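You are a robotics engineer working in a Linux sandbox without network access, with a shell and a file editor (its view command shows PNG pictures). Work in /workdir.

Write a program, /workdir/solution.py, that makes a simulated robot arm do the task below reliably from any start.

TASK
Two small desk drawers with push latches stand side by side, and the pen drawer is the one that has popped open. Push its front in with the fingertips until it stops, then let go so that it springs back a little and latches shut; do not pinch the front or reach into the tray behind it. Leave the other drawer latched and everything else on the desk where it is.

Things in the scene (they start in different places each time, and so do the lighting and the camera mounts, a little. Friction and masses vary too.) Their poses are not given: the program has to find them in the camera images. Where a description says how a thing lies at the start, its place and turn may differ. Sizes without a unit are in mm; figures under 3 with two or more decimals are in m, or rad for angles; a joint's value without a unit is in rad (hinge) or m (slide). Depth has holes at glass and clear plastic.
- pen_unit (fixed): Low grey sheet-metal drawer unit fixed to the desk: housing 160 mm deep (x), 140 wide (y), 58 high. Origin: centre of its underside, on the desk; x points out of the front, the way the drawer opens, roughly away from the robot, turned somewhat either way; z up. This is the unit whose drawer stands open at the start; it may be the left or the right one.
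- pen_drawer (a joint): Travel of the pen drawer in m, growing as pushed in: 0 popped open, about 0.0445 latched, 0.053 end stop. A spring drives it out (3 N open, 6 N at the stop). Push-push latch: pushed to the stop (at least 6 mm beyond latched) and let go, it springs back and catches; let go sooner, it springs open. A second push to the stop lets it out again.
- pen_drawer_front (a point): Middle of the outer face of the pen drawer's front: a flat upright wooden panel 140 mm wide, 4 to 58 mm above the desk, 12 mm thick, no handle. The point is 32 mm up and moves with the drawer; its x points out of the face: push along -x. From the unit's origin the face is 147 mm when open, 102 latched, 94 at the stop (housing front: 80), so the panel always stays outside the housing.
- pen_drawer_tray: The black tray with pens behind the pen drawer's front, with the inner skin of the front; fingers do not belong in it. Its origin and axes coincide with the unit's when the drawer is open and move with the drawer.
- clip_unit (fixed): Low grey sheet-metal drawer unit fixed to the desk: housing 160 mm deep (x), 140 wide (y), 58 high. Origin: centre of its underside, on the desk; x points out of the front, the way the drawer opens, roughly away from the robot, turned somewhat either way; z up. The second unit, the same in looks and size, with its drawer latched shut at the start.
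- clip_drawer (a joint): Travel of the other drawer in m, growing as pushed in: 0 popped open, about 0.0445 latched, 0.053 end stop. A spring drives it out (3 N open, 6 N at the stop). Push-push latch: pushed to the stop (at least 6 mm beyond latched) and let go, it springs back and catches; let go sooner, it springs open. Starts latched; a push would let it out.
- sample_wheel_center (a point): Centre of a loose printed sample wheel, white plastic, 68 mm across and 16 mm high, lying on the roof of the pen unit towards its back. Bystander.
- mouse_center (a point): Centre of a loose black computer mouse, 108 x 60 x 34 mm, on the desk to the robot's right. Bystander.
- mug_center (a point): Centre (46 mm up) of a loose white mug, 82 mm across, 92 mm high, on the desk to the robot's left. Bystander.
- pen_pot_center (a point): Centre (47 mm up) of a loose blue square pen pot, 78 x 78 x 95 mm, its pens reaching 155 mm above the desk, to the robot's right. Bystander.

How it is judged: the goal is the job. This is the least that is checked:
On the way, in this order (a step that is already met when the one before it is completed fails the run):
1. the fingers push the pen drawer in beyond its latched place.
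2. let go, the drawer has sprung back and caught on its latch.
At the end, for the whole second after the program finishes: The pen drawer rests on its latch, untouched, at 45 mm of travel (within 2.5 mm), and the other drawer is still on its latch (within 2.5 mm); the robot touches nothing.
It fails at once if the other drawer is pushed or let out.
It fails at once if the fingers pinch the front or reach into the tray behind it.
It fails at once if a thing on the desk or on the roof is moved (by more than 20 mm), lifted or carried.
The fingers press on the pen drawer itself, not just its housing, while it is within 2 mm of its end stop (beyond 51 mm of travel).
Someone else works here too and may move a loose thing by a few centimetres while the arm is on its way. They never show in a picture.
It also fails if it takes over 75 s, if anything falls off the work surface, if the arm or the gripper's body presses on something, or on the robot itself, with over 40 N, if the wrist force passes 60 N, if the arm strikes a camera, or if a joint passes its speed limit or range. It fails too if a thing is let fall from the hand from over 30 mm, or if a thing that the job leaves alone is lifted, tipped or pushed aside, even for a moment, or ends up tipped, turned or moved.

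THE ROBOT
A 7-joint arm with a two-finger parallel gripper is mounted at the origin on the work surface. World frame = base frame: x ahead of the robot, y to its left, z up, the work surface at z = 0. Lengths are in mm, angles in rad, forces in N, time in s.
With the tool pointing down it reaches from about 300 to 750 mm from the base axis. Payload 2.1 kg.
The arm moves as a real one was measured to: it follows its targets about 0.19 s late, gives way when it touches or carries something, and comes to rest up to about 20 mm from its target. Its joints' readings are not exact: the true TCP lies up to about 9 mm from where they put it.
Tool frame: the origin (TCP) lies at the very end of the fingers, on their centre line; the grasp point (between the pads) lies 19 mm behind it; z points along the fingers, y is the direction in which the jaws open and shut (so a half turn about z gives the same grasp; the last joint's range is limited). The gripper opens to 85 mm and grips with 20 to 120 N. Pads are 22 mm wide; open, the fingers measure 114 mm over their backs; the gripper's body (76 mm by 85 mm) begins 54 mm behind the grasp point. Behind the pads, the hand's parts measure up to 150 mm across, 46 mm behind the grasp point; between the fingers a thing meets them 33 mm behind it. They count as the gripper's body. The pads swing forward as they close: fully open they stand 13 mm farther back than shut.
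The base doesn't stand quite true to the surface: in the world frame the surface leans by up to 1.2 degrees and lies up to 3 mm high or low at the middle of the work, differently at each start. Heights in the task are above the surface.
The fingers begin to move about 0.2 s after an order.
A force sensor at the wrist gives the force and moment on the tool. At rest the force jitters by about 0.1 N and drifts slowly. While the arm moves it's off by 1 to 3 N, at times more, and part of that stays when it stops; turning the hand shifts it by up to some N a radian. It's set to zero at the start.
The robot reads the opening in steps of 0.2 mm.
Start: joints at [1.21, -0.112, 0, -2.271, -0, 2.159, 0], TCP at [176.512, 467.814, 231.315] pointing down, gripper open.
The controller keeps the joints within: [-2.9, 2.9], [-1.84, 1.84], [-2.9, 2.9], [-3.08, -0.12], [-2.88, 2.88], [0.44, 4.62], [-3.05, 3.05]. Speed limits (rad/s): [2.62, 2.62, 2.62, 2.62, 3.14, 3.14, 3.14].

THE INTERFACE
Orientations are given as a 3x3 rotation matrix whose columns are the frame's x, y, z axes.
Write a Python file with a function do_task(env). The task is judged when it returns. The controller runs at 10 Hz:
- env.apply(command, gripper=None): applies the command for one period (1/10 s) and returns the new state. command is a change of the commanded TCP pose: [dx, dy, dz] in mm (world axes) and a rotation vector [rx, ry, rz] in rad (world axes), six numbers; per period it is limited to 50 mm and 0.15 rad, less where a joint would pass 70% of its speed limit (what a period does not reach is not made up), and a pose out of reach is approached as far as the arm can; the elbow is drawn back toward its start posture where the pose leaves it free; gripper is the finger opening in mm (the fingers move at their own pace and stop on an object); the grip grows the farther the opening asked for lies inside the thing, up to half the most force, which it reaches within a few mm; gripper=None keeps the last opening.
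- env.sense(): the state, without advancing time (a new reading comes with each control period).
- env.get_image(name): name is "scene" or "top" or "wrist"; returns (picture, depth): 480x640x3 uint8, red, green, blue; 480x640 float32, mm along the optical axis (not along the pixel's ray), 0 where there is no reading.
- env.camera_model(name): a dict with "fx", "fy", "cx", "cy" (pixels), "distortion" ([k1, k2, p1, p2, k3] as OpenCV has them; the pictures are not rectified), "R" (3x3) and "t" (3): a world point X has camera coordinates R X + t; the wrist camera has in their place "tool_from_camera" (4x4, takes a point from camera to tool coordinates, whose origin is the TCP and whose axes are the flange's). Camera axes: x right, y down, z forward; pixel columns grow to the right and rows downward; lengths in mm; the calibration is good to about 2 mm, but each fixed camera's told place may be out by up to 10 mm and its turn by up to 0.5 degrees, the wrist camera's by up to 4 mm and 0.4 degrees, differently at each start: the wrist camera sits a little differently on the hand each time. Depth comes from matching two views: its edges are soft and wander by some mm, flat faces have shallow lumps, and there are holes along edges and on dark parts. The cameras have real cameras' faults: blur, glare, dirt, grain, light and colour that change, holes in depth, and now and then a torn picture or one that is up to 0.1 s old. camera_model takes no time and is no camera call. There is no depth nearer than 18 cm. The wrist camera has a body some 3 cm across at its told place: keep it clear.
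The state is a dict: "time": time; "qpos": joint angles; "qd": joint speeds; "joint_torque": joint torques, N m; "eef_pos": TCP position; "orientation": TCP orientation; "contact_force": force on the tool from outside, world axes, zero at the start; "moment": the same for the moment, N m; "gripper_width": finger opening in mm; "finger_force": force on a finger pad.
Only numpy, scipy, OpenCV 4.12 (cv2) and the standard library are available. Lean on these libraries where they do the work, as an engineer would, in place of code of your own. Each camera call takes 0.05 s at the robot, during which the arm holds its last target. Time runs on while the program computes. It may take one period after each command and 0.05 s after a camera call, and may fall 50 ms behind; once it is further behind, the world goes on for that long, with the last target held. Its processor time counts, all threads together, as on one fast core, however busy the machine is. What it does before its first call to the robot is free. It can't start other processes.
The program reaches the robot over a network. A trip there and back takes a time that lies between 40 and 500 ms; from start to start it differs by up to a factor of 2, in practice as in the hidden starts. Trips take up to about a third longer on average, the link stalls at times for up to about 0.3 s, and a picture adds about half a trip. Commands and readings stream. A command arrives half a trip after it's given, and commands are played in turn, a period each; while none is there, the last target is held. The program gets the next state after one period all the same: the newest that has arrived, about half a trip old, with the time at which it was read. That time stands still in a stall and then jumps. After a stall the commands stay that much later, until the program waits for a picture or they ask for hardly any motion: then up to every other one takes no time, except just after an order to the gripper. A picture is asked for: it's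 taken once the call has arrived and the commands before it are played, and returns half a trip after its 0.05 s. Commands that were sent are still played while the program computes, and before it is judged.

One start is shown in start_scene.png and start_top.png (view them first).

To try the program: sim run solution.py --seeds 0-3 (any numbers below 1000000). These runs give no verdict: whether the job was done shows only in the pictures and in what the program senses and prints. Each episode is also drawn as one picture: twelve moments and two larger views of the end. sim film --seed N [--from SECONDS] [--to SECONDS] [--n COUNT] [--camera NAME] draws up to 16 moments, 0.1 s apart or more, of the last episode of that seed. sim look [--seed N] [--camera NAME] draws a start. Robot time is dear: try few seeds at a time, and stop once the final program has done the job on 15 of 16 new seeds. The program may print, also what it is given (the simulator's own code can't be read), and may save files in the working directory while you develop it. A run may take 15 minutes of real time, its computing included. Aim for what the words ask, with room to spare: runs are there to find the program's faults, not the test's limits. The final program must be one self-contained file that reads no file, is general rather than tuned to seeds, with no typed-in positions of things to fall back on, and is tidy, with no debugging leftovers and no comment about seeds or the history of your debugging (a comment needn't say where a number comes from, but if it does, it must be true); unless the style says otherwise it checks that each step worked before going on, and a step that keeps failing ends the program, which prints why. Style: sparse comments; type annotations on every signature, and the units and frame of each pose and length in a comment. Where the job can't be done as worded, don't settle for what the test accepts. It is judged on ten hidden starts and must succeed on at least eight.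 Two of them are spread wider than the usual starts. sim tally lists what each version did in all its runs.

View /workdir/start_scene.png

View /workdir/start_top.png

```bash
cd /workdir; ls -la; sim --help; sim run --help; sim look --help; nproc; python3 -c "import matplotlib; print(1)"
```

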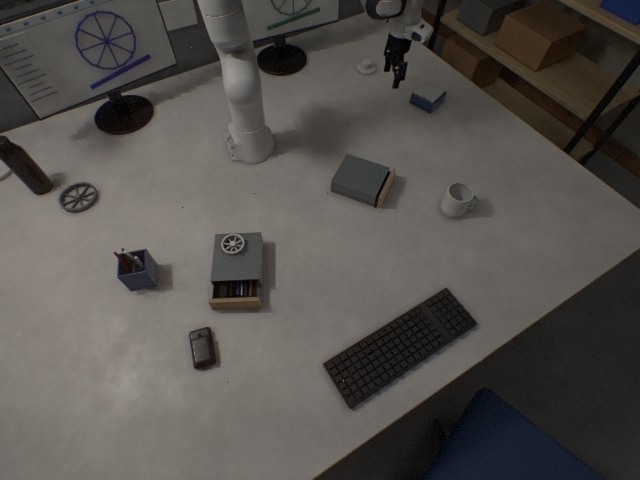

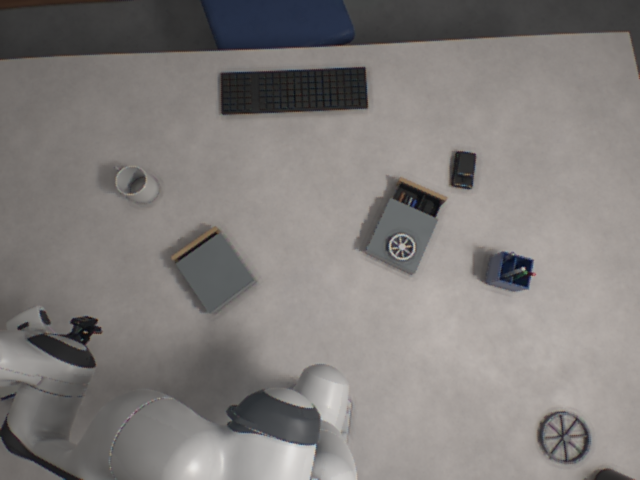

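```text
total 652
drwxr-xr-x  3 agent agent   4096 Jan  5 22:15 .
drwxr-xr-x 23 root  root    4096 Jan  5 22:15 ..
drwxr-xr-x  2 agent agent   4096 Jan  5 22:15 pics
-rw-r--r--  1 agent agent 380382 Jan  1  1970 start_scene.png
-rw-r--r--  1 agent agent 272251 Jan  1  1970 start_top.png
usage: sim [-h] {run,look,film,tally} ...

positional arguments:
  {run,look,film,tally}

options:
  -h, --help            show this help message and exit
usage: sim run [-h] [--seeds SEEDS] [--film] program

positional arguments:
  program

options:
  -h, --help     show this help message and exit
  --seeds SEEDS
  --film
usage: sim look [-h] [--seed SEED] [--camera CAMERA]

options:
  -h, --help       show this help message and exit
  --seed SEED
  --camera CAMERA
4
Traceback (most recent call last):
  File "<string>", line 1, in <module>
    import matplotlib; print(1)
    ^^^^^^^^^^^^^^^^^
ModuleNotFoundError: No module named 'matplotlib'
```

```bash
cd /workdir; mkdir -p d; cat > grab.py <<'E'
import pickle,time,numpy as np
def do_task(env):
    o={'s':env.sense()}
    for n in ('top','scene','wrist'):
        o[n]=(env.get_image(n),env.camera_model(n))
    print(o['s'],env.sense()['time'],[o[n][1] for n in ('top','scene','wrist')])
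    pickle.dump(o,open('d/g%d.pk'%(int(abs(o['top'][1]['t'][0])*1000)),'wb'))
E
sim run grab.py --seeds 0-3; ls d pics; for s in 4 5 6 7 8 9; do sim look --seed $s --camera top; done
```

```text
seed 0: ran (2.86 s)
  peaks (forces smoothed over 0.04 s; joint_speed as a share of its limit): {'wrist_N': 0.03, 'joint_speed': 0.0}
  printed:
    {'time': 0.0, 'qpos': array([ 1.20999663e+00, -1.06651672e-01,  6.30561006e-06, -2.27028718e+00,
           -5.13843110e-07,  2.15927377e+00,  6.24502499e-06]), 'qd': array([-0.00092981, -0.0001033 , -0.00035468,  0.00056715,  0.00072841,
            0.00094299, -0.00025023]), 'joint_torque': array([ -0.12751413, -27.57029036,  -0.23763534,  23.14004088,
             0.65879801,   2.47580506,  -0.05243376]), 'eef_pos': array([176.41561867, 467.56229588, 229.07975934]), 'orientation': array([[ 3.53018906e-01,  9.35614923e-01, -1.53873476e-03],
           [ 9.35606021e-01, -3.53022260e-01, -4.08129454e-03],
           [-4.36172770e-03,  1.12462852e-06, -9.99990488e-01]]), 'contact_force': array([0., 0., 0.]), 'moment': array([-0.00230075, -0.00148821, -0.00346069]), 'finger_force': 0.0, 'gripper_width': 85.456} 1.375 [{'fx': 478.3, 'fy': 478.3, 'cx': 323.5, 'cy': 212.7, 'distortion': array([ 0.16, -0.22,  0.  ,  0.  ,  0.  ]), 'R': array([[-0.02545506, -0.99958273, -0.01365327],
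           [-0.97486763,  0.02784482, -0.22103793],
           [ 0.22132587,  0.0076836 , -0.97516964]]), 't': array([ -45.8657999 ,  493.01208531, 1231.07908057])}, {'fx': 380.72, 'fy': 380.34, 'cx': 312.84, 'cy': 238.35, 'distortion': array([0., 0., 0., 0., 0.]), 'R': array([[ 0.50642458,  0.86218339,  0.01318904],
           [ 0.7355977 , -0.42398942, -0.52832659],
           [-0.4499224 ,  0.2772594 , -0.84893879]]), 't': array([-202.79736031, -327.05196249, 1446.07360682])}, {'fx': 391.39, 'fy': 390.83, 'cx': 319.61, 'cy': 235.37, 'distortion': array([-5.494e-02,  6.203e-02,  2.200e-04, -4.000e-05, -2.105e-02]), 'tool_from_camera': array([[ 3.82204079e-04,  9.65502773e-01,  2.60392492e-01,
            -6.56346844e+01],
           [-9.99999927e-01,  3.70650203e-04,  9.34752481e-05,
             5.93446105e+00],
           [-6.26391881e-06, -2.60392509e-01,  9.65502844e-01,
            -1.42012873e+02],
           [ 0.00000000e+00,  0.00000000e+00,  0.00000000e+00,
             1.00000000e+00]])}]
seed 1: ran (3.11 s)
  peaks (forces smoothed over 0.04 s; joint_speed as a share of its limit): {'wrist_N': 0.03, 'joint_speed': 0.0}
  printed:
    {'time': 0.0, 'qpos': array([ 1.21000051e+00, -1.06597324e-01,  7.19457082e-07, -2.27028446e+00,
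            6.41082151e-08,  2.15929168e+00, -1.61332655e-06]), 'qd': array([-0.00064922,  0.00023574,  0.00087927,  0.00103828,  0.00040986,
            0.00067993, -0.00024414]), 'joint_torque': array([ -0.42837998, -27.1172374 ,  -0.56704337,  23.30947046,
             0.67458629,   2.51785177,  -0.05321872]), 'eef_pos': array([176.41643473, 467.56256555, 229.05537914]), 'orientation': array([[ 3.53013366e-01,  9.35616992e-01, -1.55165122e-03],
           [ 9.35607954e-01, -3.53016776e-01, -4.11246047e-03],
           [-4.39544680e-03,  1.62889533e-08, -9.99990340e-01]]), 'contact_force': array([0., 0., 0.]), 'moment': array([ 0.00341504, -0.00781346,  0.00231169]), 'finger_force': 0.0, 'gripper_width': 85.456} 1.55 [{'fx': 478.3, 'fy': 478.3, 'cx': 323.5, 'cy': 212.7, 'distortion': array([ 0.16, -0.22,  0.  ,  0.  ,  0.  ]), 'R': array([[-0.0369613 , -0.99925915, -0.0107248 ],
           [-0.97644308,  0.03839626, -0.21233145],
           [ 0.21258593,  0.00262412, -0.97713885]]), 't': array([ -19.03015979,  484.89720845, 1254.63525319])}, {'fx': 380.72, 'fy': 380.34, 'cx': 312.84, 'cy': 238.35, 'distortion': array([0., 0., 0., 0., 0.]), 'R': array([[ 0.5356501 ,  0.84443814, -0.00178831],
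           [ 0.70151746, -0.44616847, -0.55570402],
           [-0.47005555,  0.29640838, -0.83137828]]), 't': array([-227.56006349, -317.90078649, 1425.14263536])}, {'fx': 391.39, 'fy': 390.83, 'cx': 319.61, 'cy': 235.37, 'distortion': array([-5.494e-02,  6.203e-02,  2.200e-04, -4.000e-05, -2.105e-02]), 'tool_from_camera': array([[ 3.82204079e-04,  9.65502773e-01,  2.60392492e-01,
            -6.56348891e+01],
           [-9.99999927e-01,  3.70650203e-04,  9.34752481e-05,
             5.93682220e+00],
           [-6.26391881e-06, -2.60392509e-01,  9.65502844e-01,
            -1.42009808e+02],
           [ 0.00000000e+00,  0.00000000e+00,  0.00000000e+00,
             1.00000000e+00]])}]
seed 2: ran (3.19 s)
  peaks (forces smoothed over 0.04 s; joint_speed as a share of its limit): {'wrist_N': 0.05, 'joint_speed': 0.0}
  printed:
    {'time': 0.0, 'qpos': array([ 1.21000588e+00, -1.06658476e-01,  3.39186557e-06, -2.27028848e+00,
           -3.66700192e-06,  2.15928564e+00,  7.74567820e-07]), 'qd': array([ 0.00047008,  0.00039406,  0.00029468, -0.0007667 ,  0.00038214,
           -0.00034532,  0.000405  ]), 'joint_torque': array([ -0.05399905, -27.66869089,  -0.16938654,  23.10339925,
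             0.66158072,   2.46811184,  -0.06675348]), 'eef_pos': array([176.41439358, 467.56648267, 229.08360146]), 'orientation': array([[ 3.53006235e-01,  9.35619718e-01, -1.53041146e-03],
           [ 9.35610883e-01, -3.53009552e-01, -4.06586400e-03],
           [-4.34435239e-03,  3.40571831e-06, -9.99990563e-01]]), 'contact_force': array([0., 0., 0.]), 'moment': array([ 0.00086007,  0.00448703, -0.0024438 ]), 'finger_force': 0.0, 'gripper_width': 85.456} 1.6917 [{'fx': 478.3, 'fy': 478.3, 'cx': 323.5, 'cy': 212.7, 'distortion': array([ 0.16, -0.22,  0.  ,  0.  ,  0.  ]), 'R': array([[-0.08677161, -0.99614982, -0.01249899],
           [-0.96927774,  0.0873161 , -0.22994906],
           [ 0.23015508, -0.00783806, -0.9731224 ]]), 't': array([ -12.14490913,  498.7565863 , 1251.57163235])}, {'fx': 380.72, 'fy': 380.34, 'cx': 312.84, 'cy': 238.35, 'distortion': array([0., 0., 0., 0., 0.]), 'R': array([[ 0.4971643 ,  0.86763755,  0.00572198],
           [ 0.7399671 , -0.42054586, -0.52496655],
           [-0.45307433,  0.2652287 , -0.85110363]]), 't': array([-196.40846412, -351.79196343, 1434.48485391])}, {'fx': 391.39, 'fy': 390.83, 'cx': 319.61, 'cy': 235.37, 'distortion': array([-5.494e-02,  6.203e-02,  2.200e-04, -4.000e-05, -2.105e-02]), 'tool_from_camera': array([[ 3.82204079e-04,  9.65502773e-01,  2.60392492e-01,
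            -6.56374724e+01],
           [-9.99999927e-01,  3.70650203e-04,  9.34752481e-05,
             5.93972698e+00],
           [-6.26391881e-06, -2.60392509e-01,  9.65502844e-01,
            -1.42006185e+02],
           [ 0.00000000e+00,  0.00000000e+00,  0.00000000e+00,
             1.00000000e+00]])}]
seed 3: ran (3.46 s)
  peaks (forces smoothed over 0.04 s; joint_speed as a share of its limit): {'wrist_N': 0.06, 'joint_speed': 0.0}
  printed:
    {'time': 0.0, 'qpos': array([ 1.21000023e+00, -1.06654415e-01, -2.95755551e-05, -2.27028922e+00,
            6.22533971e-06,  2.15927943e+00,  2.33922302e-06]), 'qd': array([ 5.54072334e-05,  6.60662272e-04, -1.58832695e-04, -3.64475441e-04,
           -8.75247266e-05, -3.43082032e-04,  1.30306259e-04]), 'joint_torque': array([  0.44577209, -27.61381254,   0.37296223,  23.10637198,
             0.66824651,   2.47864351,  -0.05080963]), 'eef_pos': array([176.42943802, 467.55815667, 229.08070244]), 'orientation': array([[ 3.53048758e-01,  9.35603648e-01, -1.54543494e-03],
           [ 9.35594787e-01, -3.53052141e-01, -4.07195780e-03],
           [-4.35535768e-03, -8.30123456e-06, -9.99990515e-01]]), 'contact_force': array([0., 0., 0.]), 'moment': array([-0.00227286, -0.00315969, -0.00483171]), 'finger_force': 0.0, 'gripper_width': 85.456} 1.8583 [{'fx': 478.3, 'fy': 478.3, 'cx': 323.5, 'cy': 212.7, 'distortion': array([ 0.16, -0.22,  0.  ,  0.  ,  0.  ]), 'R': array([[ 0.08345089, -0.99649358,  0.00604076],
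           [-0.97251676, -0.08276222, -0.21762714],
           [ 0.21736399,  0.01228644, -0.97601329]]), 't': array([ -74.82800217,  464.40608078, 1254.62961165])}, {'fx': 380.72, 'fy': 380.34, 'cx': 312.84, 'cy': 238.35, 'distortion': array([0., 0., 0., 0., 0.]), 'R': array([[ 0.50351007,  0.86392725,  0.01035933],
           [ 0.74570262, -0.4284889 , -0.51022042],
           [-0.43635446,  0.2646261 , -0.85998129]]), 't': array([-195.41512398, -360.51385424, 1430.2639316 ])}, {'fx': 391.39, 'fy': 390.83, 'cx': 319.61, 'cy': 235.37, 'distortion': array([-5.494e-02,  6.203e-02,  2.200e-04, -4.000e-05, -2.105e-02]), 'tool_from_camera': array([[ 3.82204079e-04,  9.65502773e-01,  2.60392492e-01,
            -6.56363131e+01],
           [-9.99999927e-01,  3.70650203e-04,  9.34752481e-05,
             5.93596943e+00],
           [-6.26391881e-06, -2.60392509e-01,  9.65502844e-01,
            -1.42010984e+02],
           [ 0.00000000e+00,  0.00000000e+00,  0.00000000e+00,
             1.00000000e+00]])}]
4 run
d:
g12144.pk
g19030.pk
g45865.pk
g74828.pk

pics:
picture: /workdir/pics/look_1.png
picture: /workdir/pics/look_2.png
picture: /workdir/pics/look_3.png
picture: /workdir/pics/look_4.png
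picture: /workdir/pics/look_5.png
picture: /workdir/pics/look_6.png
```

```bash
cd /workdir; cat > v.py <<'E'
import pickle,glob,cv2,numpy as np
ims=[cv2.resize(cv2.imread(f'pics/look_{i}.png'),(640,480)) for i in range(1,7)]
cv2.imwrite('a.png',np.vstack([np.hstack(ims[:3]),np.hstack(ims[3:])]))
rows=[]
for f in sorted(glob.glob('d/g*.pk')):
    o=pickle.load(open(f,'rb'));r=[]
    for n in ('top','scene'):
        (im,d),m=o[n]
        K=np.array([[m['fx'],0,m['cx']],[0,m['fy'],m['cy']],[0,0,1]])
        uv=np.stack(np.meshgrid(np.arange(640.),np.arange(480.)),-1)
        xy=cv2.undistortPoints(uv.reshape(-1,1,2),K,m['distortion']).reshape(480,640,2)
        P=(np.dstack([xy*d[...,None],d])-m['t'])@m['R']
        h=cv2.applyColorMap(np.clip((P[...,2]+20)*2,0,255).astype('u1'),cv2.COLORMAP_TURBO);h[d==0]=0
        r+=[im[...,::-1],h] if n=='top' else [h]
    rows.append(np.hstack(r))
cv2.imwrite('b.png',np.vstack(rows))
cv2.imwrite('c.png',o['wrist'][0][0][...,::-1])
E
python3 v.py
```

View /workdir/a.png

View /workdir/b.png

View /workdir/c.png

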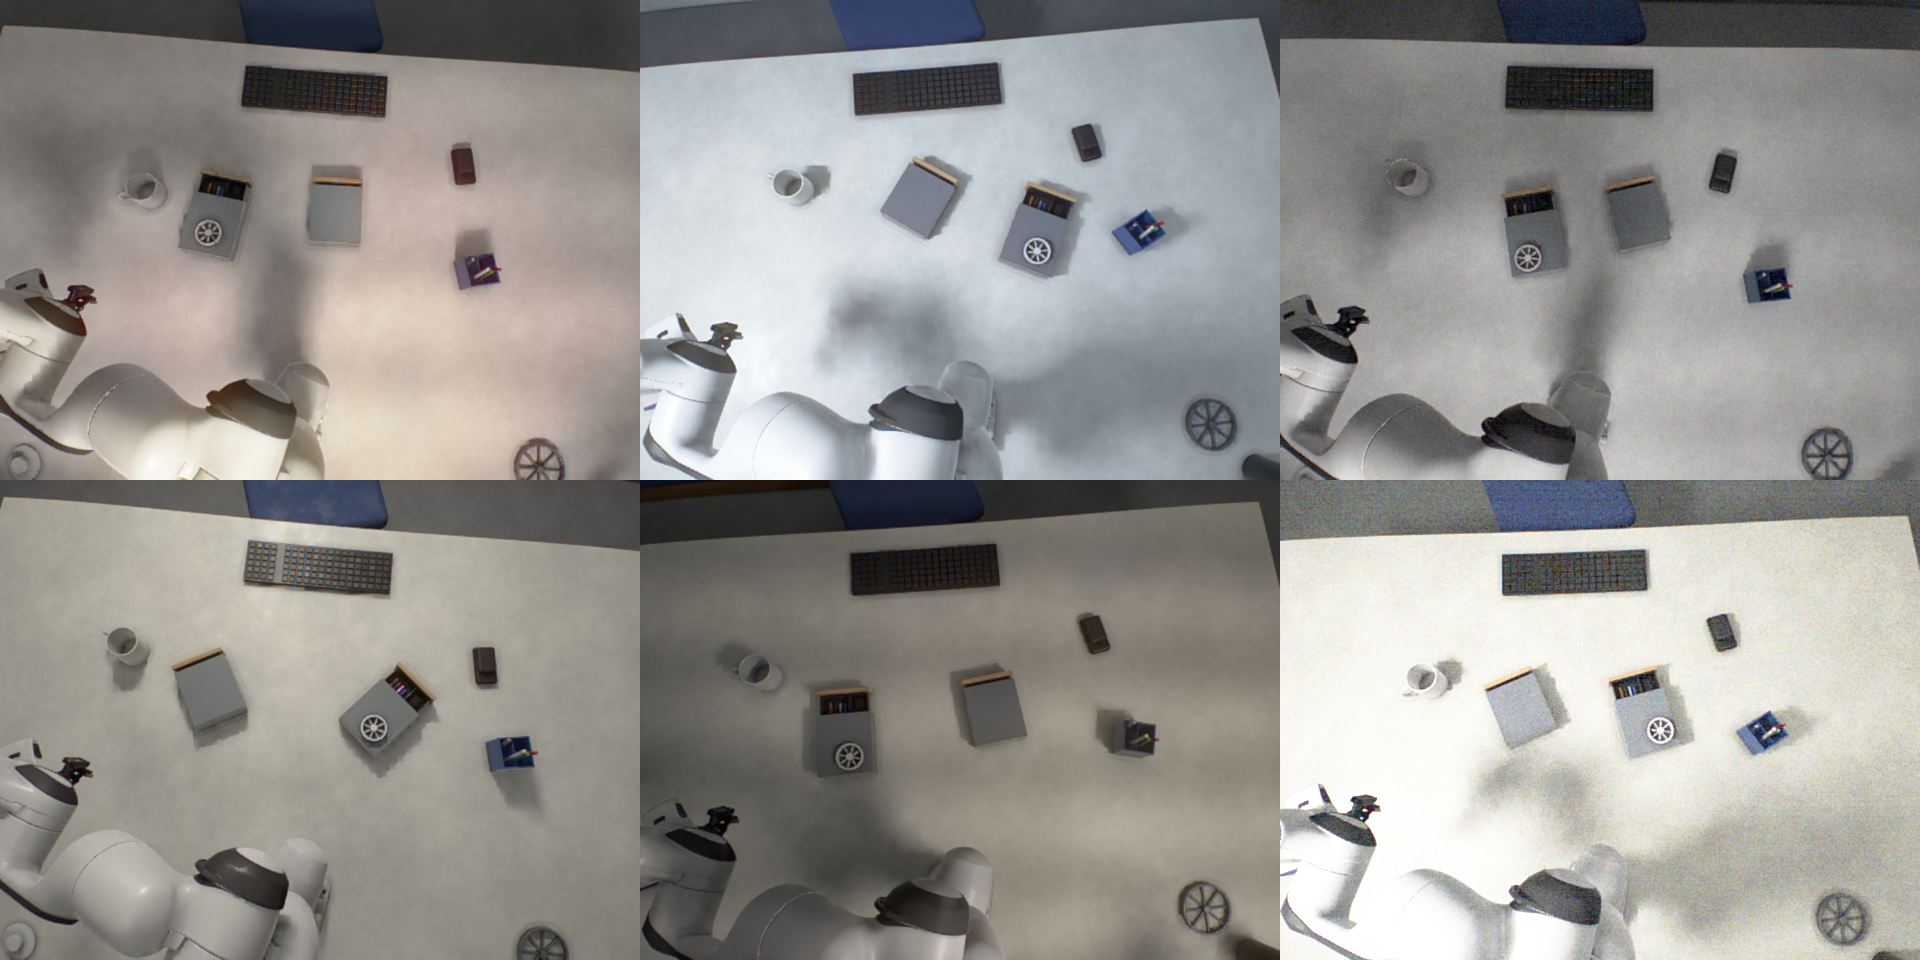

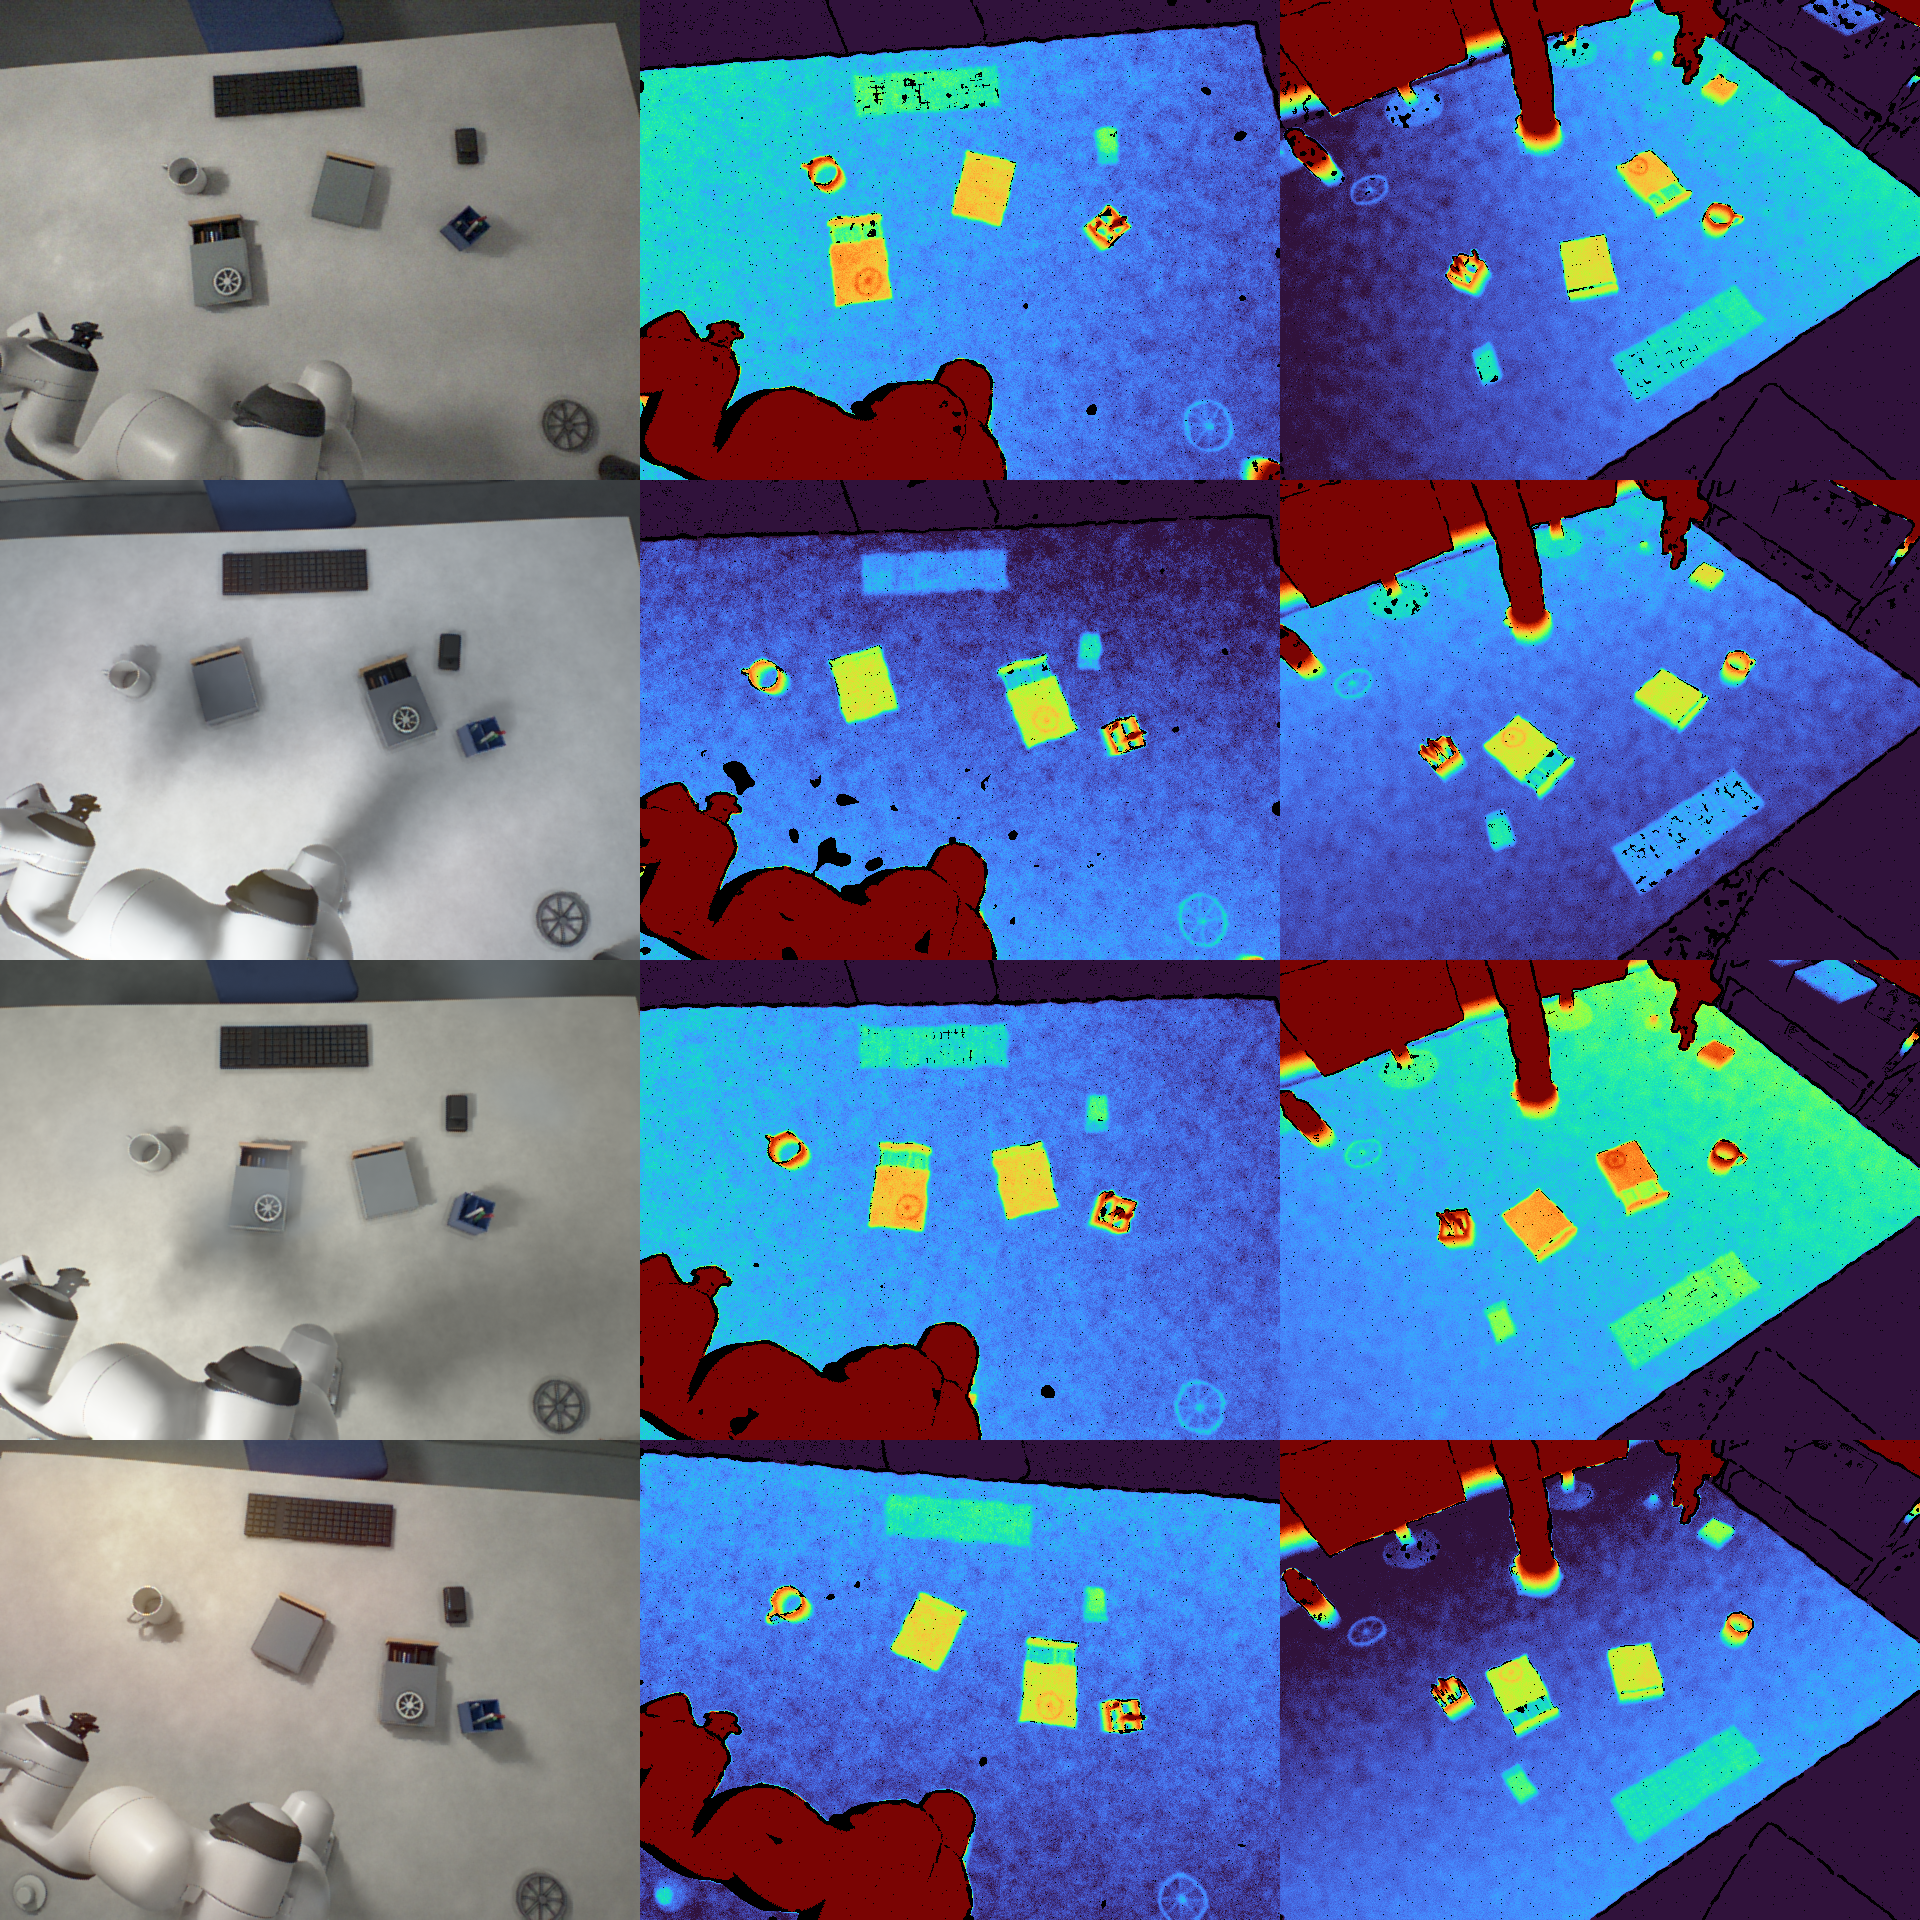

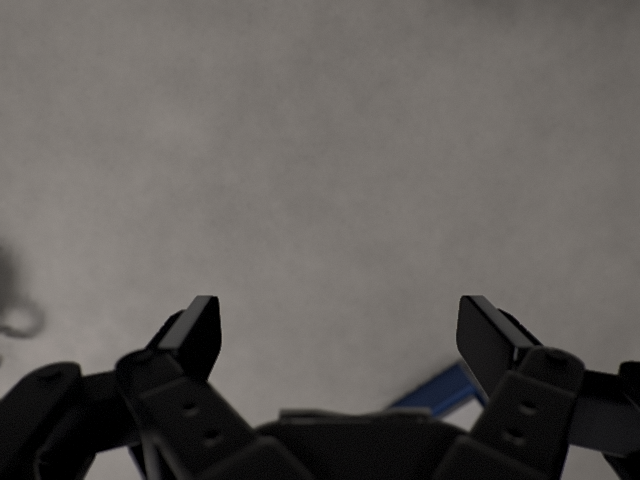

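```bash
cd /workdir; cat > solution.py <<'E'
"""Shut the open push-latch drawer: find it in depth, push it to its stop, let go, look.

Units: mm, rad, N, s. Frames:
  world: the robot's base.
  unit:  origin under the housing's centre, x out of the front, z the desk's normal.
  tool:  origin at the TCP, z along the fingers, y along the jaws' travel.
"""
from itertools import product
from typing import Any, NamedTuple, Optional

import cv2
import numpy as np
from scipy.optimize import least_squares
from scipy.spatial.transform import Rotation
from scipy.special import expit

# Drawer unit: mm, unit frame. FACE_* is the x of the front's outer face.
HALF_DEPTH, HALF_WIDTH, ROOF, PANEL = 80.0, 70.0, 58.0, 13.0
FACE_OPEN, FACE_LATCHED, FACE_STOP = 147.0, 102.0, 94.0

# Boxes around the shut hand and its camera, as (centre, half size): mm, tool frame.
HAND = np.array([
    [[0, 0, -20], [14, 18, 20]],
    [[0, 0, -48], [20, 45, 10]],
    [[0, 0, -90], [20, 75, 32]],
    [[0, 0, -150], [40, 45, 77]],
    [[-66, 0, -142], [25, 30, 25]],
], float)
PAD_HALF = 11.0  # mm along tool x, from the TCP to the fingertips' edge
WRIST_LENGTH = 300.0  # mm along tool z, roughly from the arm's wrist to the TCP
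REACH = 750.0  # mm from the world z axis

HOVER, GATE = 215.0, 125.0  # TCP heights above the desk: mm, unit frame
PRESS_FORCE = 15.0  # N, well over the spring's 6 N
BUMP_FORCE = 12.0  # N, ends a move that should touch nothing
PERIOD = 0.1  # s
TRIES = 3


class StepFailed(Exception):
    pass


class Pose(NamedTuple):
    p: np.ndarray  # origin: mm, world frame
    R: np.ndarray  # axes as columns, world frame


class Unit(NamedTuple):
    pose: Pose  # unit frame in the world, mm
    face: float  # x of the front's outer face: mm, unit frame


class Cloud(NamedTuple):
    points: np.ndarray  # N x 3: mm, world frame
    height: np.ndarray  # N: mm above the desk
    desk: np.ndarray  # (a, b, c) of z = a x + b y + c: mm, world frame


class Push(NamedTuple):
    y: float  # place on the front: mm, unit frame
    z: float  # TCP height: mm, unit frame
    gap: float  # from the open front to the fingertips at the start: mm along unit x
    tilt: float  # rad about unit y, so that the fingertips lead


# ---------------------------------------------------------------- perception

def capture(env: Any, name: str) -> Cloud:
    """One depth picture as points (mm, world frame), with the desk's plane."""
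    depth = env.get_image(name)[1]
    cam = env.camera_model(name)
    stride = 3 if name == "wrist" else 1
    v, u = np.array(np.nonzero(depth[::stride, ::stride] > 0)) * stride
    if len(u) < 3000:
        raise StepFailed(f"the {name} camera gives no depth")
    K = np.array([[cam["fx"], 0, cam["cx"]], [0, cam["fy"], cam["cy"]], [0, 0, 1]])
    pixels = np.column_stack([u, v]).astype(float)[:, None]
    rays = cv2.undistortPoints(pixels, K, np.asarray(cam["distortion"], float))[:, 0]
    points = np.column_stack([rays, np.ones(len(u))]) * depth[v, u, None]
    if name == "wrist":
        T, state = np.asarray(cam["tool_from_camera"]), env.sense()
        points = (points @ T[:3, :3].T + T[:3, 3]) @ state["orientation"].T + state["eef_pos"]
    else:
        points = (points - cam["t"]) @ cam["R"]
    points = points[(points[:, 0] > 100) & (np.hypot(points[:, 0], points[:, 1]) < REACH + 200)]

    A, z = np.column_stack([points[:, :2], np.ones(len(points))]), points[:, 2]
    desk = np.zeros(3)
    for band in (35, 20, 10, 6, 6):  # mm about the plane
        flat = np.flatnonzero(np.abs(z - A @ desk) < band)[::5]
        if len(flat) < 200:
            raise StepFailed(f"the {name} camera does not see the desk")
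        desk = np.linalg.lstsq(A[flat], z[flat], rcond=None)[0]
    return Cloud(points, z - A @ desk, desk)


def pose_on_desk(desk: np.ndarray, x: float, y: float, yaw: float) -> Pose:
    """A frame standing on the desk at x, y (mm, world), turned by yaw (rad, from world x)."""
    up = np.array([-desk[0], -desk[1], 1.0])
    up /= np.linalg.norm(up)
    left = np.cross(up, [np.cos(yaw), np.sin(yaw), 0.0])
    left /= np.linalg.norm(left)
    return Pose(np.array([x, y, desk @ [x, y, 1]]), np.column_stack([np.cross(left, up), left, up]))


def outline_distance(x: np.ndarray, y: np.ndarray, face: float) -> np.ndarray:
    """Signed distance to the roof and the front's top edge; all in mm, unit frame."""
    along = np.minimum(np.abs(x) - HALF_DEPTH, np.abs(x - face + PANEL / 2) - PANEL / 2)
    return np.maximum(along, np.abs(y) - HALF_WIDTH)


def search_open_unit(cloud: Cloud) -> Pose:
    """Rough pose (mm, world frame) of what looks most like a unit with its drawer out."""
    cell, half = 5.0, 36  # map cell in mm; the template's half size in cells
    edges = [np.arange(-100, REACH + 350, cell), np.arange(-REACH - 200, REACH + 200, cell)]
    x, y = cloud.points[:, :2].T
    votes = np.where(np.abs(cloud.height - ROOF) < 20, 1.0, -1.0)
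    level = np.histogram2d(x, y, edges, weights=votes)[0]
    level = (level / np.maximum(np.histogram2d(x, y, edges)[0], 1)).astype(np.float32)
    gx, gy = np.mgrid[-half:half + 1, -half:half + 1] * cell
    found = []
    for yaw in np.radians(np.arange(-100, 101, 5)):
        c, s = np.cos(yaw), np.sin(yaw)
        distance = outline_distance(c * gx + s * gy, c * gy - s * gx, FACE_OPEN)
        template = np.select([distance < 0, distance < 27], [1, -1]).astype(np.float32)
        _, score, _, (j, i) = cv2.minMaxLoc(cv2.matchTemplate(level, template, cv2.TM_CCORR))
        found.append((score, edges[0][i + half] + cell / 2, edges[1][j + half] + cell / 2, yaw))
    return pose_on_desk(cloud.desk, *max(found)[1:])


def fit_unit(cloud: Cloud, guess: Pose) -> Unit:
    """Fit the unit near guess (mm, world frame), and how far its front stands out."""
    x, y, _ = ((cloud.points - guess.p) @ guess.R).T
    near = (x > -HALF_DEPTH - 40) & (x < FACE_OPEN + 40) & (np.abs(y) < HALF_WIDTH + 40)
    near &= cloud.height < ROOF + 25
    xy, high = cloud.points[near, :2], cloud.height[near] > ROOF - 16
    if high.sum() < 400:
        raise StepFailed("the drawer unit is not in view")

    def misfit(q: np.ndarray, blur: float) -> np.ndarray:
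        # q: x, y (mm, world), yaw (rad), face (mm, unit frame); blur in mm
        (dx, dy), c, s = (xy - q[:2]).T, np.cos(q[2]), np.sin(q[2])
        return expit(-outline_distance(c * dx + s * dy, c * dy - s * dx, q[3]) / blur) - high

    fits = []
    for face in (FACE_OPEN, FACE_LATCHED):
        q = np.array([*guess.p[:2], np.arctan2(guess.R[1, 0], guess.R[0, 0]), face])
        q[:3] = least_squares(lambda place: misfit(np.append(place, face), 4.0), q[:3],
                              x_scale=[1, 1, 0.01], ftol=1e-4, max_nfev=20).x
        fits.append(least_squares(misfit, q, args=(2.0,), x_scale=[1, 1, 0.01, 1],
                                  ftol=1e-4, max_nfev=20))
    best = min(fits, key=lambda fit: fit.cost)
    if np.sum(np.abs(best.fun) > 0.5) > 0.25 * high.sum():
        raise StepFailed("what is in view does not fit a drawer unit")
    return Unit(pose_on_desk(cloud.desk, *best.x[:3]), float(best.x[3]))


def observe(env: Any, cameras: tuple[str, ...], guess: Optional[Pose]) -> tuple[Unit, np.ndarray]:
    """The unit near guess (mm, world; None: the open one) and things by it (mm, unit frame)."""
    faces = [FACE_OPEN] if guess is None else [FACE_OPEN, FACE_LATCHED]
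    reason = ""
    for name in cameras * TRIES:
        try:
            cloud = capture(env, name)
            unit = fit_unit(cloud, search_open_unit(cloud) if guess is None else guess)
            if min(abs(unit.face - face) for face in faces) > 10:
                raise StepFailed(f"its front is at an unexpected {unit.face:.0f} mm")
            return unit, bystanders(cloud, unit.pose)
        except StepFailed as error:
            reason = str(error)
    raise StepFailed(f"cannot locate the pen drawer: {reason}")


def bystanders(cloud: Cloud, frame: Pose) -> np.ndarray:
    """Points (mm, unit frame) on things around the front of the unit at frame (mm, world)."""
    points = (cloud.points - frame.p) @ frame.R
    x, y, z = points.T
    own = (x < FACE_OPEN + 14) & (np.abs(y) < HALF_WIDTH + 14)
    keep = ~own & (z > 16) & (z < HOVER - 45) & (np.hypot(x - FACE_OPEN, y) < 230)
    voxel = 7.0  # mm
    cells, counts = np.unique(np.round(points[keep] / voxel), axis=0, return_counts=True)
    return cells[counts > 1] * voxel


# ------------------------------------------------------------------ planning

def tool_pose(frame: Pose, x: float, y: float, z: float, tilt: float) -> Pose:
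    """TCP pose (mm, world) with the fingertips' leading edge at x, y, z (mm, unit frame)."""
    axes = Rotation.from_euler("y", tilt).as_matrix() @ np.diag([1.0, -1.0, -1.0])
    return Pose(frame.p + frame.R @ [x + PAD_HALF, y, z], frame.R @ axes)


def clearance(push: Push, things: np.ndarray) -> float:
    """Least distance (mm) from the hand to things (mm, unit frame), going down and pushing."""
    if len(things) == 0:
        return np.inf
    start = FACE_OPEN + push.gap
    path = [(start, z) for z in np.linspace(GATE, push.z, 4)]
    path += [(x, push.z) for x in np.linspace(start, FACE_STOP, 4)[1:]]
    least = np.inf
    for x, z in path:
        tool = tool_pose(Pose(np.zeros(3), np.eye(3)), x, push.y, z, push.tilt)
        outside = np.abs(((things - tool.p) @ tool.R)[:, None] - HAND[:, 0]) - HAND[:, 1]
        least = min(least, np.linalg.norm(np.maximum(outside, 0), axis=2).min())
    return float(least)


def plan_push(frame: Pose, things: np.ndarray) -> Push:
    """The most central push in reach and clear of things (mm, unit frame); frame: mm, world."""
    room = 30.0  # mm of clearance beyond which more is no better

    def awkwardness(push: Push) -> float:
        tool = tool_pose(frame, FACE_OPEN + push.gap, push.y, push.z, push.tilt)
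        stretch = np.linalg.norm((tool.p - WRIST_LENGTH * tool.R[:, 2])[:2]) - REACH
        return (0.2 * abs(push.y) + 0.5 * push.z - 0.6 * push.gap - 45 * push.tilt
                + 0.4 * max(stretch, 0))

    options = product((0, -14, 14, -28, 28, -42, 42), (30, 38), (28, 18), (0.24, 0.16, 0.08))
    best, best_cost = None, np.inf
    for cost, push in sorted((awkwardness(Push(*o)), Push(*o)) for o in options):
        if cost >= best_cost:
            break
        cost += max(room - clearance(push, things), 0) ** 2 / 15
        if cost < best_cost:
            best, best_cost = push, cost
    if clearance(best, things) < 2:
        raise StepFailed("there is no room for the hand in front of the drawer")
    return best


# -------------------------------------------------------------------- motion

def hold(env: Any, periods: int, gripper: Optional[float] = None) -> dict:
    """Keep the target; gripper is the opening in mm."""
    for _ in range(periods):
        env.apply(np.zeros(6), gripper)
        gripper = None
    return env.sense()


def settle(env: Any) -> dict:
    """Wait until the commands sent have been played and the arm is still."""
    began = env.sense()["time"]
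    for _ in range(25):
        state = hold(env, 1)
        if state["time"] - began > 0.75 and np.abs(state["qd"]).max() < 0.01:
            break
    return state


def pose_error(state: dict, goal: Pose) -> np.ndarray:
    """Shift (mm) and rotation vector (rad) from the TCP to goal, world axes."""
    turn = Rotation.from_matrix(goal.R @ state["orientation"].T).as_rotvec()
    return np.concatenate([goal.p - state["eef_pos"], turn])


def glide(env: Any, change: np.ndarray, speed: float, guarded: bool = True) -> None:
    """Change the target smoothly (mm and rad, world axes) at a mean speed in mm/s."""
    duration = max(np.linalg.norm(change[:3]) / speed, np.linalg.norm(change[3:]) / 0.6, 0.3)
    shares = np.diff(-np.cos(np.linspace(0, np.pi, int(np.ceil(duration / PERIOD)) + 1))) / 2
    rest = env.sense()["contact_force"]
    for i, share in enumerate(shares):
        state = env.apply(change * share)
        if guarded and np.linalg.norm(state["contact_force"] - rest) > BUMP_FORCE:
            glide(env, -change * shares[max(i - 8, 0):i + 1].sum(), 2 * speed, guarded=False)
            settle(env)
            raise StepFailed("the hand met something on its way")


def move(env: Any, goal: Pose, speed: float, tolerance: float, guarded: bool = True) -> None:
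    """Bring the TCP to goal (mm, world frame), aiming for tolerance (mm); speed in mm/s."""
    error = pose_error(env.sense(), goal)
    for gain in (1.0, 0.9, 0.8, 0.8, 0.8):
        glide(env, gain * error, speed, guarded)
        error = pose_error(settle(env), goal)
        if np.linalg.norm(error[:3]) < tolerance and np.linalg.norm(error[3:]) < 0.07:
            return
    if np.linalg.norm(error[:3]) > 2 * tolerance:
        raise StepFailed(f"the arm stays {np.linalg.norm(error[:3]):.0f} mm from its goal")


def press_to_stop(env: Any, frame: Pose, push: Push) -> None:
    """Push along -x of the unit at frame (mm, world) until the end stop is felt."""
    rest = np.mean([hold(env, 1)["contact_force"] for _ in range(3)], axis=0)
    stop = tool_pose(frame, FACE_STOP, push.y, push.z, push.tilt)
    state = env.sense()
    deadline = state["time"] + 16
    while state["time"] < deadline:
        if (state["contact_force"] - rest) @ frame.R[:, 0] > PRESS_FORCE:
            state = hold(env, 5)
        force = (state["contact_force"] - rest) @ frame.R  # N, unit axes
        left = (state["eef_pos"] - stop.p) @ frame.R  # mm, unit axes
        if force[0] > PRESS_FORCE:
            if left[0] > 15:
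                raise StepFailed(f"the drawer jams {left[0]:.0f} mm before its stop")
            return
        if left[0] < -20 or np.linalg.norm(force[1:]) > 20:
            raise StepFailed("the fingertips are not pushing the front as expected")
        speed = np.interp(left[0], [15, 35], [8, 22])  # mm/s
        step = np.array([-speed * PERIOD, *np.clip(-0.06 * left[1:], -0.6, 0.6)])
        state = env.apply(np.concatenate([frame.R @ step, np.zeros(3)]))
    raise StepFailed("the end stop was not felt")


def withdraw(env: Any, frame: Pose, push: Push) -> None:
    """Let the front go and rise clear of the unit at frame (mm, world)."""
    back = tool_pose(frame, FACE_OPEN + 8, push.y, push.z, push.tilt)
    move(env, back, 35, 14, guarded=False)
    move(env, Pose(back.p + (GATE - push.z) * frame.R[:, 2], back.R), 90, 25, guarded=False)


# ---------------------------------------------------------------------- task

def inspect(env: Any, frame: Pose) -> tuple[Unit, np.ndarray]:
    """From above frame (mm, world): the unit and the things by it (mm, unit frame)."""
    move(env, tool_pose(frame, FACE_STOP, 0, HOVER, 0), 180, 20, guarded=False)
    return observe(env, ("wrist",), frame)


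def push_drawer(env: Any, frame: Pose, things: np.ndarray) -> None:
    """One push and release of the unit at frame (mm, world); things: mm, unit frame."""
    hold(env, 1, gripper=0.0)
    things = np.vstack([things, observe(env, ("scene", "top", "wrist"), frame)[1]])
    push = plan_push(frame, things)
    move(env, tool_pose(frame, FACE_OPEN + push.gap, push.y, GATE, push.tilt), 90, 6)
    if env.sense()["gripper_width"] > 5:
        raise StepFailed("the gripper did not shut")

    # A loose thing may have been moved meanwhile. Higher points belong to the hand.
    fresh = observe(env, ("scene", "top", "wrist"), frame)[1]
    revised = plan_push(frame, np.vstack([things, fresh[fresh[:, 2] < GATE - 28]]))
    if revised != push:
        push = revised
        move(env, tool_pose(frame, FACE_OPEN + push.gap, push.y, GATE, push.tilt), 60, 6)

    try:
        move(env, tool_pose(frame, FACE_OPEN + push.gap, push.y, push.z, push.tilt), 45, 7)
    except StepFailed:
        move(env, tool_pose(frame, FACE_OPEN + push.gap, push.y, GATE, push.tilt), 90, 25, False)
        raise
    try:
        press_to_stop(env, frame, push)
    finally:
        withdraw(env, frame, push)


def shut_drawer(env: Any) -> None:
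    unit, _ = observe(env, ("top", "scene"), None)
    unit, things = inspect(env, unit.pose)
    midway = (FACE_OPEN + FACE_LATCHED) / 2  # mm, unit frame
    if unit.face < midway:
        raise StepFailed("seen from close by, the drawer found is not open")
    for _ in range(TRIES):
        if env.sense()["time"] > 48:
            raise StepFailed("the drawer is still open and there is no time for another push")
        try:
            push_drawer(env, unit.pose, things)
        except StepFailed as error:
            print(f"Push broken off: {error}.")
        unit, things = inspect(env, unit.pose)
        if unit.face < midway:
            print(f"Latched: the front is {unit.face:.1f} mm from the unit's centre.")
            return
    raise StepFailed(f"the drawer is still open after {TRIES} tries")


def do_task(env: Any) -> None:
    try:
        shut_drawer(env)
    except StepFailed as error:
        print(f"Giving up: {error}.")
E
cat > off.py <<'E'
import pickle,glob,time,numpy as np,solution as S
class E:
    def __init__(s,o):s.o=o
    def get_image(s,n):return s.o[n][0]
    def camera_model(s,n):return s.o[n][1]
for f in sorted(glob.glob('d/g*.pk')):
    e=E(pickle.load(open(f,'rb')))
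    for n in('top','scene'):
        t=time.process_time();u,th=S.observe(e,(n,),None);t1=time.process_time();p=S.plan_push(u.pose,th)
        print(f,n,u.pose.p.round(1),np.degrees(np.arctan2(u.pose.R[1,0],u.pose.R[0,0])).round(1),round(u.face,1),len(th),p,round(S.clearance(p,th),1),round(t1-t,2),round(time.process_time()-t1,2))
print(S.tool_pose(S.Pose(np.zeros(3),np.eye(3)),0,0,0,.24))
E
OMP_NUM_THREADS=1 python3 off.py
```

```text
d/g12144.pk top [364.6 232.7   9.3] 3.5 144.5 214 Push(y=0, z=30, gap=28, tilt=0.08) 21.5 0.12 0.01
Traceback (most recent call last):
  File "/workdir/off.py", line 9, in <module>
    t=time.process_time();u,th=S.observe(e,(n,),None);t1=time.process_time();p=S.plan_push(u.pose,th)
                               ~~~~~~~~~^^^^^^^^^^^^^
  File "/workdir/solution.py", line 172, in observe
    raise StepFailed(f"cannot locate the pen drawer: {reason}")
solution.StepFailed: cannot locate the pen drawer: its front is at an unexpected 103 mm
```

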